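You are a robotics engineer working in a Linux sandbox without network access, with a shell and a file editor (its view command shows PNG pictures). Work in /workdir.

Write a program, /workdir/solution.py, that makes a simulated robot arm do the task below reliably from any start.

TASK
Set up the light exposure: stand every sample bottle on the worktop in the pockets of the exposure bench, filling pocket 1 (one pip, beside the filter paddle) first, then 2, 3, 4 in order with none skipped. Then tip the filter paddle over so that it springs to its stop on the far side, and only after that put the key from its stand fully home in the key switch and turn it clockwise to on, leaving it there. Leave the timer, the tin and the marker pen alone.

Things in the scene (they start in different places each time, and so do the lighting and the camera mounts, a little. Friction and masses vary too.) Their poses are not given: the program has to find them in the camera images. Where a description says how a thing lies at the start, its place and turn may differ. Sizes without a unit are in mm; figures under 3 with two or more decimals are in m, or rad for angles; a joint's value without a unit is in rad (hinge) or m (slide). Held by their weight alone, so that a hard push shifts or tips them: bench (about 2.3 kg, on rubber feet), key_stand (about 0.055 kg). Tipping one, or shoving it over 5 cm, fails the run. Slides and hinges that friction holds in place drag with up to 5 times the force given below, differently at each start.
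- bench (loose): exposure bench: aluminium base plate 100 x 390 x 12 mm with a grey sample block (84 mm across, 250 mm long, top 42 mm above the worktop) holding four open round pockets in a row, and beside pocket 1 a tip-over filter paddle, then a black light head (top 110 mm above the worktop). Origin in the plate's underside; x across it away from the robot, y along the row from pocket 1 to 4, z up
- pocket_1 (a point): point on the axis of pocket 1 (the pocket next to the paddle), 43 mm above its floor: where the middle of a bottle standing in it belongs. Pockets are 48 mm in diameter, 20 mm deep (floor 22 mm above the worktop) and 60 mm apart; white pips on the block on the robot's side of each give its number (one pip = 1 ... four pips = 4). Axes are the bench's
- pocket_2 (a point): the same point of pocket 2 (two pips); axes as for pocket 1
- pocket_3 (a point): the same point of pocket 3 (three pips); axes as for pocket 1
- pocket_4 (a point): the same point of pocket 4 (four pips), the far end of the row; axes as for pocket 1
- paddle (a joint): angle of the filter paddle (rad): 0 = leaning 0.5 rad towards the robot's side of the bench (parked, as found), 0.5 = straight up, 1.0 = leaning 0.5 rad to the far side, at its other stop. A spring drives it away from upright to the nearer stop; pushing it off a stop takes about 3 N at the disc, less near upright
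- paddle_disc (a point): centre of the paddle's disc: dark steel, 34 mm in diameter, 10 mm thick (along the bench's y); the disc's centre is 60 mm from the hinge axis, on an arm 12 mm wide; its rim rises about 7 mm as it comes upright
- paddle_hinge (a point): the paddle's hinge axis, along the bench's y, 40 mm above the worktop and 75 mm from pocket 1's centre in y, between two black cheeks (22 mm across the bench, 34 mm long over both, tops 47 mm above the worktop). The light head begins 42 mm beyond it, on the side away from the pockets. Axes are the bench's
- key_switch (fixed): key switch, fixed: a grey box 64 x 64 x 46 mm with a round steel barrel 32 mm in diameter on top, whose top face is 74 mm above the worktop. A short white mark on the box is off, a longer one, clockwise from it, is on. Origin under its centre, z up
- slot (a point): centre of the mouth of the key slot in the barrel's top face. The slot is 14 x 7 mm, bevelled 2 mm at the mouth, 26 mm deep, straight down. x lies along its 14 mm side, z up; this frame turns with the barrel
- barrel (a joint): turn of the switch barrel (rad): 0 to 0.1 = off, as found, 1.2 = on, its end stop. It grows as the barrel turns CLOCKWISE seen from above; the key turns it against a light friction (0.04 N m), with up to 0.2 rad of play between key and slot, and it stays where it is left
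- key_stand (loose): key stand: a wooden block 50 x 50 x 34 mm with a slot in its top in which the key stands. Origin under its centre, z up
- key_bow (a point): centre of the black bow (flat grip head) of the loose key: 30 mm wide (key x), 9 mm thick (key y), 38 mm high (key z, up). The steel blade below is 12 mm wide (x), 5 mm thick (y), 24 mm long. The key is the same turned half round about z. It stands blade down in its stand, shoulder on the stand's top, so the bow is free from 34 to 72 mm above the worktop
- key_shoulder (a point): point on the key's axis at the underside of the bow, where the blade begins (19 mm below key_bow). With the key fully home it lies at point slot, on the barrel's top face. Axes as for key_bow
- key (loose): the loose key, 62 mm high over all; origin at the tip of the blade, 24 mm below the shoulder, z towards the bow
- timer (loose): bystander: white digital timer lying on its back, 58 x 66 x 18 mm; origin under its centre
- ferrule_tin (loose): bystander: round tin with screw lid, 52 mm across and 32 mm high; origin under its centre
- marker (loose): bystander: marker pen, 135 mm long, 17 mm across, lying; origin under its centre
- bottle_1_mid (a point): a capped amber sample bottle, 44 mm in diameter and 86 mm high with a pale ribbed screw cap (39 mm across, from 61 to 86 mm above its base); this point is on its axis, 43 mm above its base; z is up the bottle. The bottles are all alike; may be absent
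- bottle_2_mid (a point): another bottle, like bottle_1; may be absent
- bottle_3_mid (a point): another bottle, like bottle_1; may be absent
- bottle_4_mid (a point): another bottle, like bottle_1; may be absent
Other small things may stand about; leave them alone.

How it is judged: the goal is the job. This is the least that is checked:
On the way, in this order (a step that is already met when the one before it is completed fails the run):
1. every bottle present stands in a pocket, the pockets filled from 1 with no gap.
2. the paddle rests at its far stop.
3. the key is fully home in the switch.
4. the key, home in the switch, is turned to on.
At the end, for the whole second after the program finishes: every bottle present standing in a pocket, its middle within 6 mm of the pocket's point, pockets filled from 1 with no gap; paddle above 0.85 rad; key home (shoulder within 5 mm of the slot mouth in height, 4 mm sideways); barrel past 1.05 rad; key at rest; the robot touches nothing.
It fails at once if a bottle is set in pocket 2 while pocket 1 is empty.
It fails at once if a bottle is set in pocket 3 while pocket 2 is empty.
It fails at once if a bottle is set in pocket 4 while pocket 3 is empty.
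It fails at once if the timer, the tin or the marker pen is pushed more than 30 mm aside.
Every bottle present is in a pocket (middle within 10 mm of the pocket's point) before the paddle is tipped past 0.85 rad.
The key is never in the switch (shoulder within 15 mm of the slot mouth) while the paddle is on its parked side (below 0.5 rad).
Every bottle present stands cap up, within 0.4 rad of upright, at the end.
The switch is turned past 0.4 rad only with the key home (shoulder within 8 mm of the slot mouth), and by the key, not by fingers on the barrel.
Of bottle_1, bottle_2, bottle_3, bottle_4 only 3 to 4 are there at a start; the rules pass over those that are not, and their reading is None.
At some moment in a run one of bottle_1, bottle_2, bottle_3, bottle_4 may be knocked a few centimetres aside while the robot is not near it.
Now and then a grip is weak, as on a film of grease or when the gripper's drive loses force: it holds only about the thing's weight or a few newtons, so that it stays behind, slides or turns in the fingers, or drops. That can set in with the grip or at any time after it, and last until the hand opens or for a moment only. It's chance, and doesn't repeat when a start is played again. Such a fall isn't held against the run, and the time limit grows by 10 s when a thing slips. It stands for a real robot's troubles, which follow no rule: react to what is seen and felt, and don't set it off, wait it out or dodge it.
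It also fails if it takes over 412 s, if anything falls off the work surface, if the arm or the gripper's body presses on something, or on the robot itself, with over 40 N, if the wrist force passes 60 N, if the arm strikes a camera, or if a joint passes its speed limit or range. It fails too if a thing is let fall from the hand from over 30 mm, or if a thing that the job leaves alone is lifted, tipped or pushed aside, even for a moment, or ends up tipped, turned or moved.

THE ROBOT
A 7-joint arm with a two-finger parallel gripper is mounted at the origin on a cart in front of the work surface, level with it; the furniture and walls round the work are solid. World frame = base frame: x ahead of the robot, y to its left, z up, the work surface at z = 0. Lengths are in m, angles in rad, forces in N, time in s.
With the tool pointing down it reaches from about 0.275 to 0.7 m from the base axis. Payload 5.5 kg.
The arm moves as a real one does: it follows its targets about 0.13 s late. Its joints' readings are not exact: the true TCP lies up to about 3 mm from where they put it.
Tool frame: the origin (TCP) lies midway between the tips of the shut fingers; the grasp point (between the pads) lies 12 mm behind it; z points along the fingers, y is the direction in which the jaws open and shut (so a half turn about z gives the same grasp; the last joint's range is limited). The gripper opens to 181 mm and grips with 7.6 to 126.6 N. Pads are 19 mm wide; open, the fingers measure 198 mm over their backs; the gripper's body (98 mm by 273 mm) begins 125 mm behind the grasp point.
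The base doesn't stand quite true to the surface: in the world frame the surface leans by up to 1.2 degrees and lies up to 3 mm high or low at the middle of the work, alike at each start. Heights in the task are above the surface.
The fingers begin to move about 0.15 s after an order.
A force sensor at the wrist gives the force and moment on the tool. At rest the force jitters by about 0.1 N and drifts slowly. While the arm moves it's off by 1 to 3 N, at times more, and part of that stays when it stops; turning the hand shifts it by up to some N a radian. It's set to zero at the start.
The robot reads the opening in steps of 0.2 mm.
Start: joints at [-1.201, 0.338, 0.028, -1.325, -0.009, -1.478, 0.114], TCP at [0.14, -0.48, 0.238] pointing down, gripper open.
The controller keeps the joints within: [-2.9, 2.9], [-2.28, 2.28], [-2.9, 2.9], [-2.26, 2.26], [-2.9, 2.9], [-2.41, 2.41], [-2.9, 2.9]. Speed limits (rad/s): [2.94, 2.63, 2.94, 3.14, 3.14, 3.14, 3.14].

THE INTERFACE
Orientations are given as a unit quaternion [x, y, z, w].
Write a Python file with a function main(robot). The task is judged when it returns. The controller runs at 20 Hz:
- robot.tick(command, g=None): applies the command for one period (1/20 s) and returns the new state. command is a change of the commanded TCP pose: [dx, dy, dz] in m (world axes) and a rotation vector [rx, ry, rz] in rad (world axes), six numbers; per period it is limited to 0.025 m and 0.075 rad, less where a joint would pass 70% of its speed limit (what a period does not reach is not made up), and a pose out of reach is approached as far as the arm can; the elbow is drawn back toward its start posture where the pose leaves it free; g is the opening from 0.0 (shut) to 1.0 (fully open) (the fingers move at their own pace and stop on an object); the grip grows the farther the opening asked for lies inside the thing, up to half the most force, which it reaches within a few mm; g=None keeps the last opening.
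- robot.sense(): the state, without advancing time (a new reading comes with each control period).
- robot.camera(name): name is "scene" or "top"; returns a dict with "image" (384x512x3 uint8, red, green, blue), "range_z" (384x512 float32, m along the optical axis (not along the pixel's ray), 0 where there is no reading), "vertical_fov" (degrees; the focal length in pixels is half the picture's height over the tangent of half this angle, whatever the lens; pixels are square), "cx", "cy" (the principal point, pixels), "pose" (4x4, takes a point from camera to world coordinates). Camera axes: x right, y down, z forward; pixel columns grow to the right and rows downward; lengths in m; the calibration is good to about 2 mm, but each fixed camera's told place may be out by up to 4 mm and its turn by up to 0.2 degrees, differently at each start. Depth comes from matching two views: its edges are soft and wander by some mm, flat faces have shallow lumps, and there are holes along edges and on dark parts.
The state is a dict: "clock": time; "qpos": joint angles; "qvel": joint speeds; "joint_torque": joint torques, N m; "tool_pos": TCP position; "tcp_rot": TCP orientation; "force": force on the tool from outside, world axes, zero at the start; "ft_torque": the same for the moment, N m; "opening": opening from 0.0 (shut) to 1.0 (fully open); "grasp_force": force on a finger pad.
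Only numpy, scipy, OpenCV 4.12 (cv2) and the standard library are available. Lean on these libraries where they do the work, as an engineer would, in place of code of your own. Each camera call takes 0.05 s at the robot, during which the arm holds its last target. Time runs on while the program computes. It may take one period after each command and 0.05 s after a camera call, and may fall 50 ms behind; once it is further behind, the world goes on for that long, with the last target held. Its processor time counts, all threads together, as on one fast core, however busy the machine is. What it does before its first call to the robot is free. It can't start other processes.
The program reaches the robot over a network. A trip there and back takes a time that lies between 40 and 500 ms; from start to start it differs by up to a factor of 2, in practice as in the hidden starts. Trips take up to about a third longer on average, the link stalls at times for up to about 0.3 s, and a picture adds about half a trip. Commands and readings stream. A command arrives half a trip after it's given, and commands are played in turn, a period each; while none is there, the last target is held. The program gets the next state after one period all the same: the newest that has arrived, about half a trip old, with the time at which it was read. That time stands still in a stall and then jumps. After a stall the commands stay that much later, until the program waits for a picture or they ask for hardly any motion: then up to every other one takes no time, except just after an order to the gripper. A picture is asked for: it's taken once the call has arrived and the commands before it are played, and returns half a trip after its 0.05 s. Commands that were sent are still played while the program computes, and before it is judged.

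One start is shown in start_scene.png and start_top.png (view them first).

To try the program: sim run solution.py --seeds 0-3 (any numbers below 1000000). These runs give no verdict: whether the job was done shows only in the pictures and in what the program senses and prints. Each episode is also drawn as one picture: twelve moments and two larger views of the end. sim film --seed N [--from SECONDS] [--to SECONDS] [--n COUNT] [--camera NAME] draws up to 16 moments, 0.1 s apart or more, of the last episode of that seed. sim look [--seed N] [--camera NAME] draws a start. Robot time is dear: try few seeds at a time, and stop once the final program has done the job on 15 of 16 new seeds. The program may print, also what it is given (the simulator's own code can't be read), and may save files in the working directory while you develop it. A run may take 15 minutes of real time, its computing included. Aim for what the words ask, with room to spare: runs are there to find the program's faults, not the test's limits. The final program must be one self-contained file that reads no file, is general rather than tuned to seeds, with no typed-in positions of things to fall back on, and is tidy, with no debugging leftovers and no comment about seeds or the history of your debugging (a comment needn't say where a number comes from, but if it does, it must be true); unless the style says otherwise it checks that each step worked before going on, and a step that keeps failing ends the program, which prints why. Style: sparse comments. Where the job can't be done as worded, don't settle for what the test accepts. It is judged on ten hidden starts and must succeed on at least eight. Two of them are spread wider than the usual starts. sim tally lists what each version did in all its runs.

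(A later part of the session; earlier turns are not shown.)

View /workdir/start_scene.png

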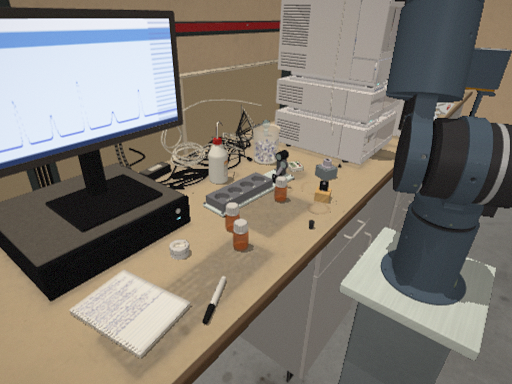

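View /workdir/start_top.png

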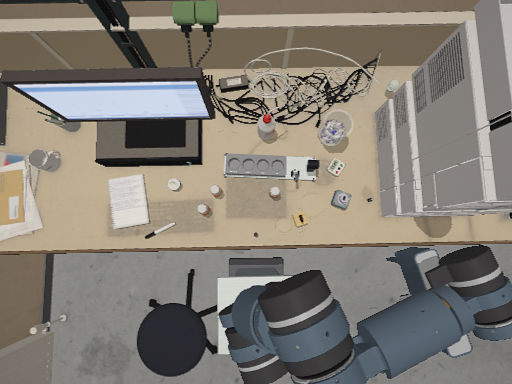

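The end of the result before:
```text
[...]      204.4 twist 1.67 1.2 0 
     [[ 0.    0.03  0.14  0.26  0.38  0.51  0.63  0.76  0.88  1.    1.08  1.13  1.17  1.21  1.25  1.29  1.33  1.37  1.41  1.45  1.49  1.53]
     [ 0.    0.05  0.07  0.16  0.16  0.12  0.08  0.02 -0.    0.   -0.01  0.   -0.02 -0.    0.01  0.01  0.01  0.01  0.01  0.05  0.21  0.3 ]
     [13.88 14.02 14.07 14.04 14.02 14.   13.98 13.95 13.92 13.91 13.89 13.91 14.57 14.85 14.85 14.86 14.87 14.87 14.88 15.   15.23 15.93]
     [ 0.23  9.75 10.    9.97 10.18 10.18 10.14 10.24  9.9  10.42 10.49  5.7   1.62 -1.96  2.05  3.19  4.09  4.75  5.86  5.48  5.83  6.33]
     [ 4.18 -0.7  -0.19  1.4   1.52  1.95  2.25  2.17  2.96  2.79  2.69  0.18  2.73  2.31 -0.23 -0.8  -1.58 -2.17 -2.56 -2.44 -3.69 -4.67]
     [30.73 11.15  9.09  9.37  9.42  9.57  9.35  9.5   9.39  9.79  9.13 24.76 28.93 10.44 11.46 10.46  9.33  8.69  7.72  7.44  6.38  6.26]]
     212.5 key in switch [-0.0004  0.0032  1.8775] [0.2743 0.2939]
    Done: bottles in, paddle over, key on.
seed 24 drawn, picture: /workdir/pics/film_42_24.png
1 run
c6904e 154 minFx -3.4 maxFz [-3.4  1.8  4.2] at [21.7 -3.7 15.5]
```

```bash
cd /workdir && sim run solution.py --seeds 100-103 2>&1
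```

```text
seed 100: ran (237.17 s, 5.84 s of it while the program computed)
  peaks (forces smoothed over 0.04 s; joint_speed as a share of its limit): {'wrist_N': 33.05, 'joint_speed': 0.27}
  printed:
    putting a bottle in its pocket, try 1: a bottle has moved
    Done: bottles in, paddle over, key on.
seed 101: ran (278.61 s, 4.77 s of it while the program computed)
  peaks (forces smoothed over 0.04 s; joint_speed as a share of its limit): {'wrist_N': 33.2, 'joint_speed': 0.36}
  printed:
    putting a bottle in its pocket, try 1: a bottle has moved
    Done: bottles in, paddle over, key on.
seed 102: ran (249.11 s, 6.0 s of it while the program computed)
  peaks (forces smoothed over 0.04 s; joint_speed as a share of its limit): {'wrist_N': 32.95, 'joint_speed': 0.36}
  printed:
    putting a bottle in its pocket, try 1: a bottle has moved
    Done: bottles in, paddle over, key on.
seed 103: ran (221.94 s, 4.87 s of it while the program computed)
  peaks (forces smoothed over 0.04 s; joint_speed as a share of its limit): {'wrist_N': 33.24, 'joint_speed': 0.36}
  printed:
    putting a bottle in its pocket, try 1: a bottle has moved
    Done: bottles in, paddle over, key on.
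seed 100 drawn, picture: /workdir/pics/film_46_100.png
seed 101 drawn, picture: /workdir/pics/film_46_101.png
seed 102 drawn, picture: /workdir/pics/film_46_102.png
seed 103 drawn, picture: /workdir/pics/film_46_103.png
4 run
```

View /workdir/pics/film_46_100.png

View /workdir/pics/film_46_101.png

View /workdir/pics/film_46_102.png

View /workdir/pics/film_46_103.png

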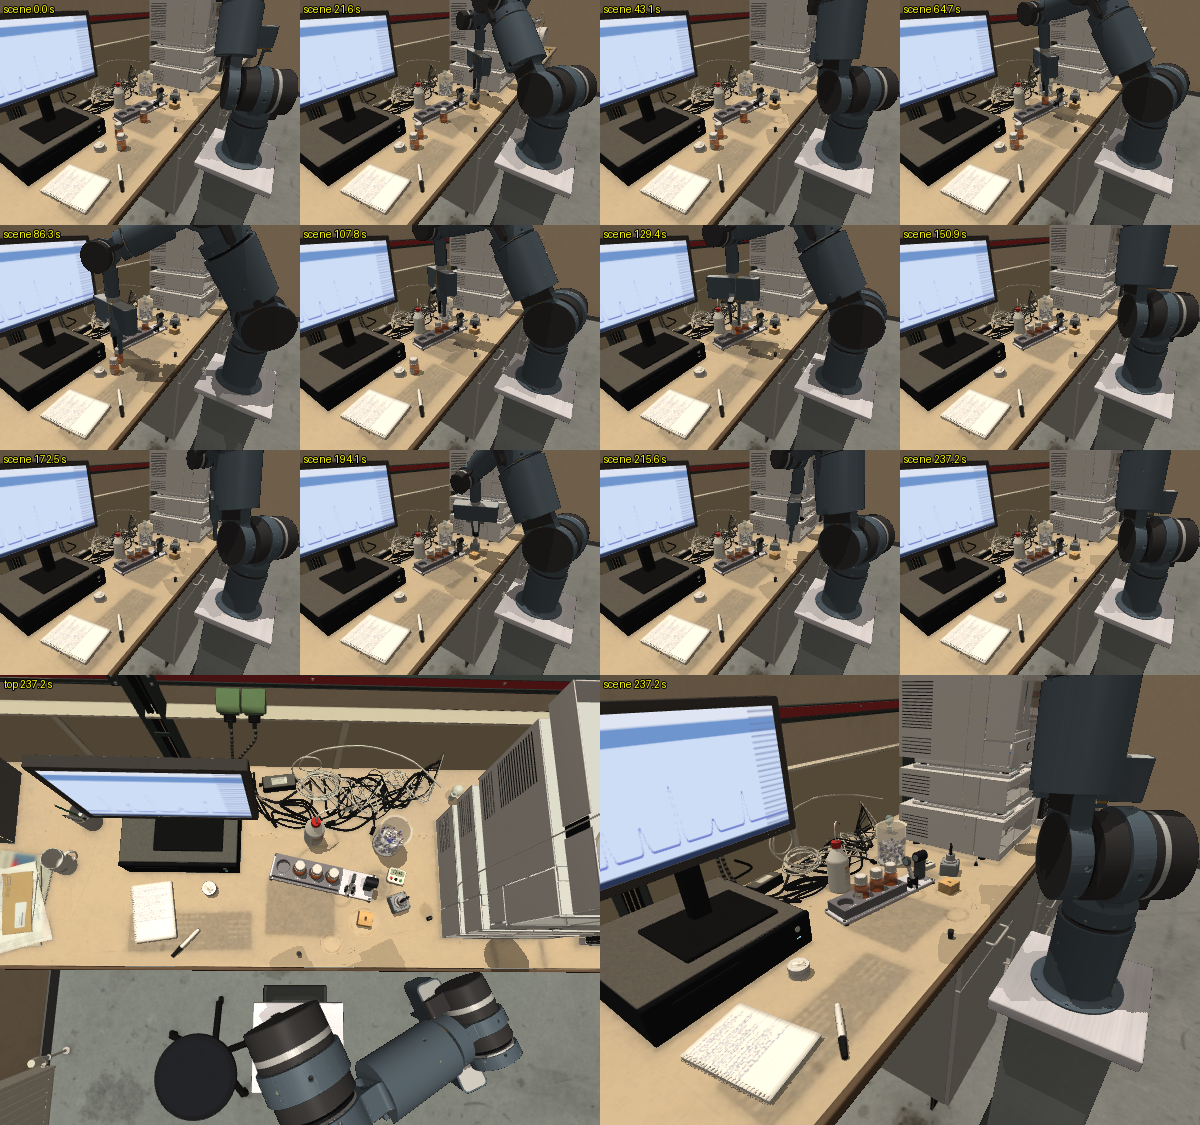

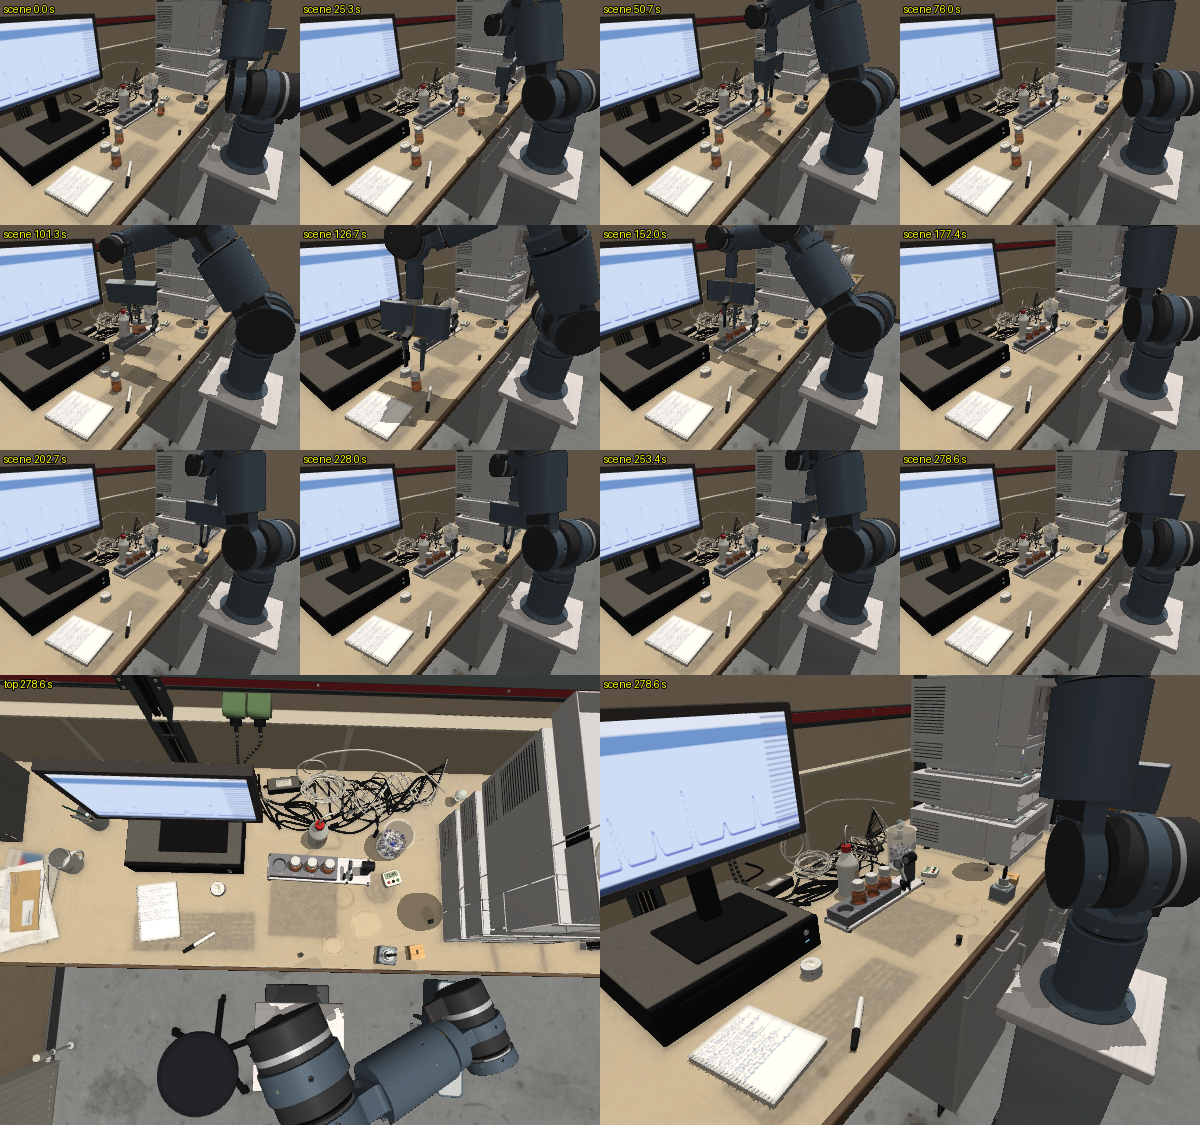

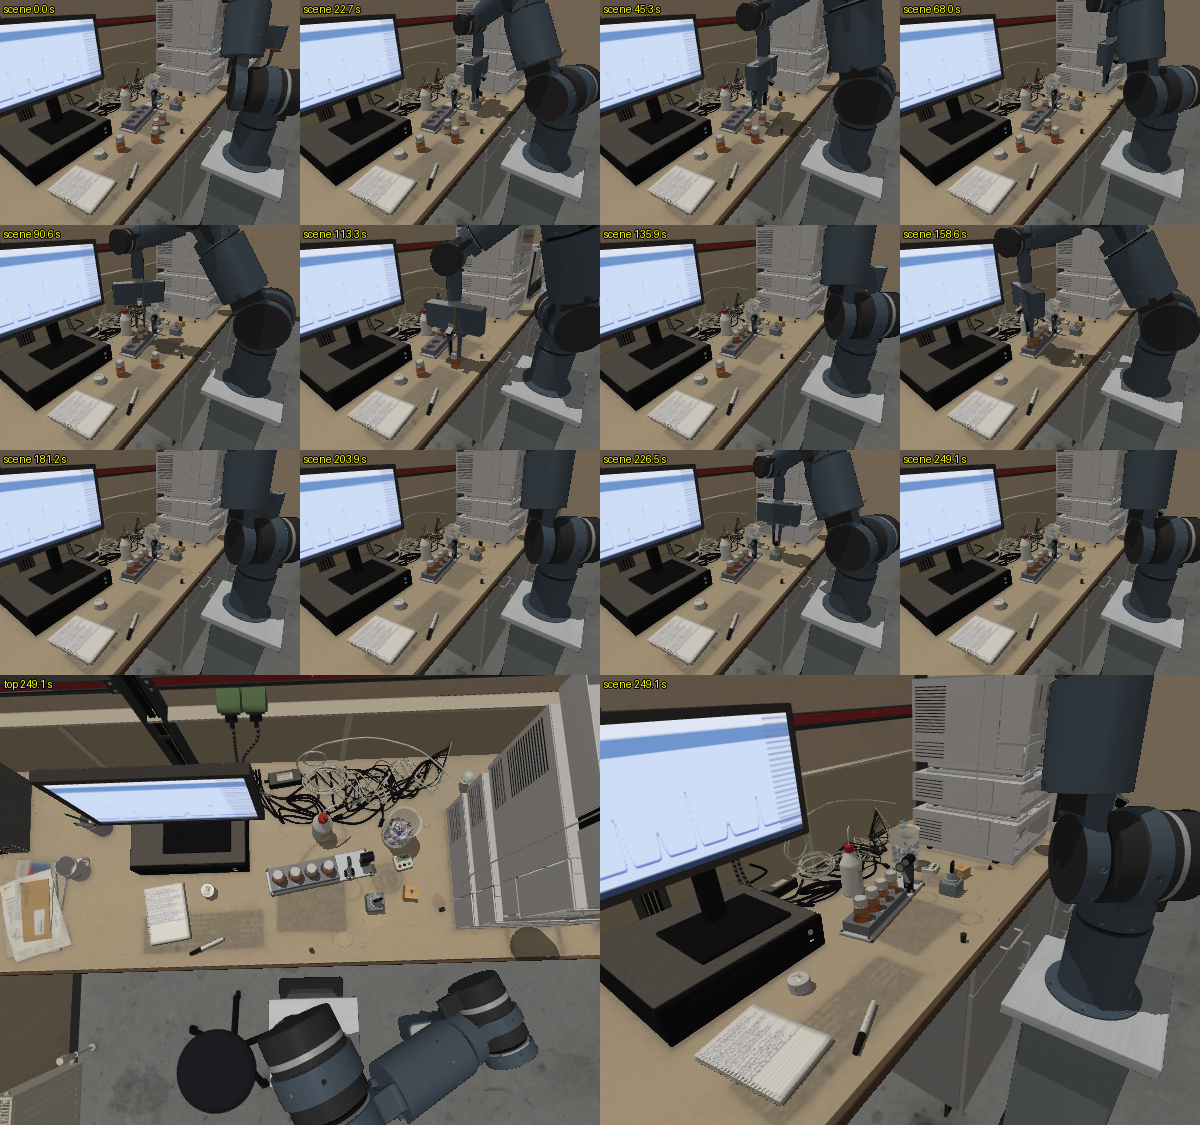

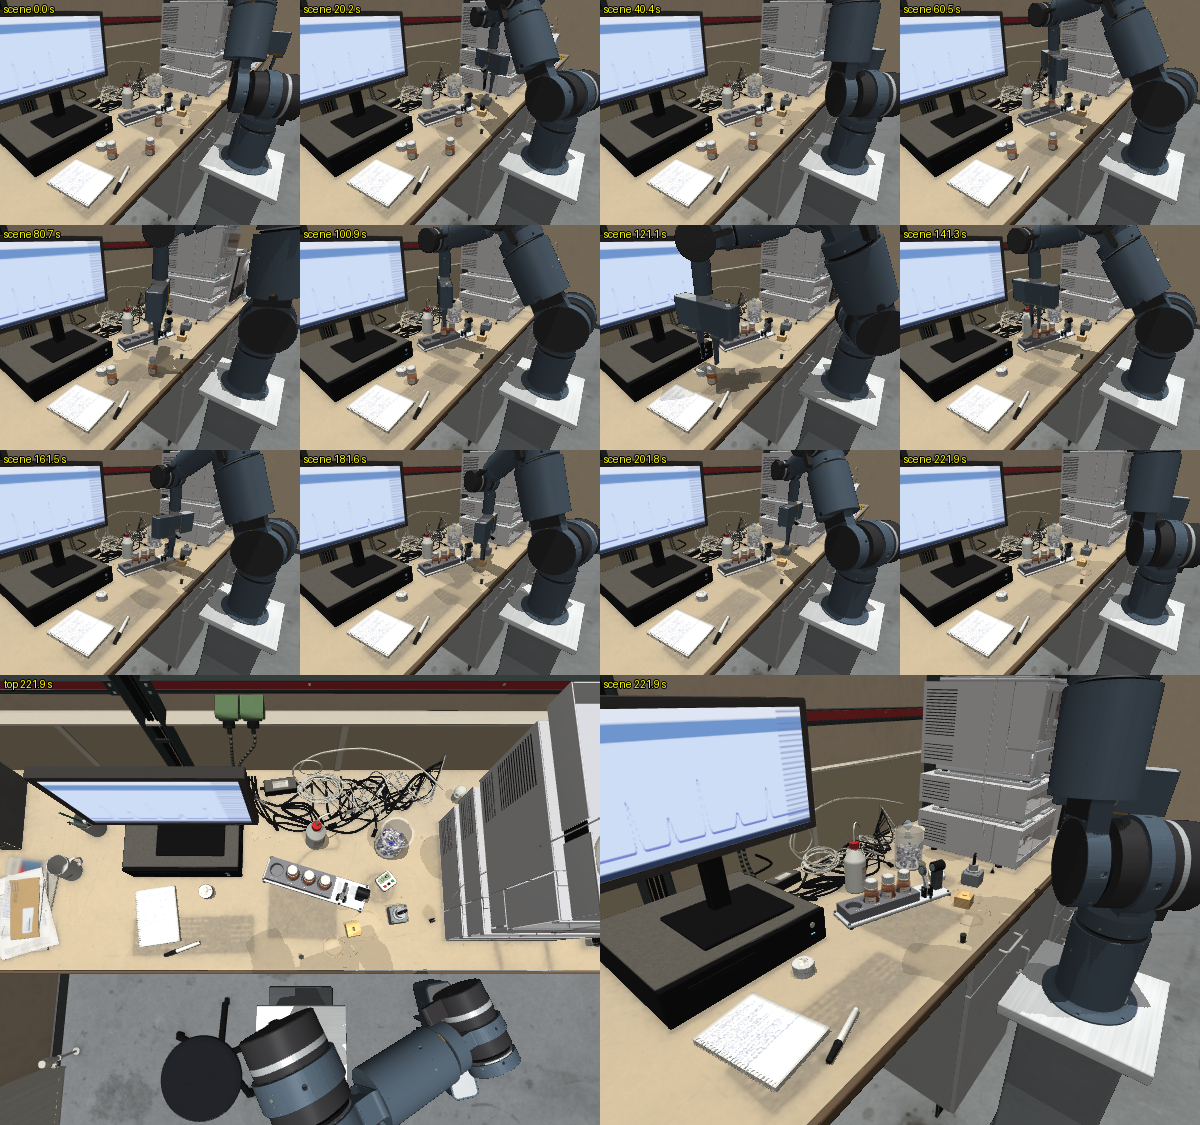

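```bash
cd /workdir && sim run solution.py --seeds 104-107 2>&1
```

```text
seed 104: ran (244.87 s, 6.42 s of it while the program computed)
  peaks (forces smoothed over 0.04 s; joint_speed as a share of its limit): {'wrist_N': 26.53, 'joint_speed': 0.29}
  printed:
    putting a bottle in its pocket, try 1: a bottle has moved
    Done: bottles in, paddle over, key on.
seed 105: ran (292.02 s, 5.32 s of it while the program computed)
  peaks (forces smoothed over 0.04 s; joint_speed as a share of its limit): {'wrist_N': 42.02, 'joint_speed': 0.37}
  printed:
    putting a bottle in its pocket, try 1: a bottle has moved
    Done: bottles in, paddle over, key on.
seed 106: ran (215.25 s, 5.15 s of it while the program computed)
  peaks (forces smoothed over 0.04 s; joint_speed as a share of its limit): {'wrist_N': 32.45, 'joint_speed': 0.39}
  printed:
    Done: bottles in, paddle over, key on.
seed 107: ran (203.11 s, 5.33 s of it while the program computed)
  peaks (forces smoothed over 0.04 s; joint_speed as a share of its limit): {'wrist_N': 23.59, 'joint_speed': 0.29}
  printed:
    Done: bottles in, paddle over, key on.
seed 104 drawn, picture: /workdir/pics/film_50_104.png
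seed 105 drawn, picture: /workdir/pics/film_50_105.png
seed 106 drawn, picture: /workdir/pics/film_50_106.png
seed 107 drawn, picture: /workdir/pics/film_50_107.png
4 run
```

View /workdir/pics/film_50_104.png

View /workdir/pics/film_50_105.png

View /workdir/pics/film_50_106.png

View /workdir/pics/film_50_107.png

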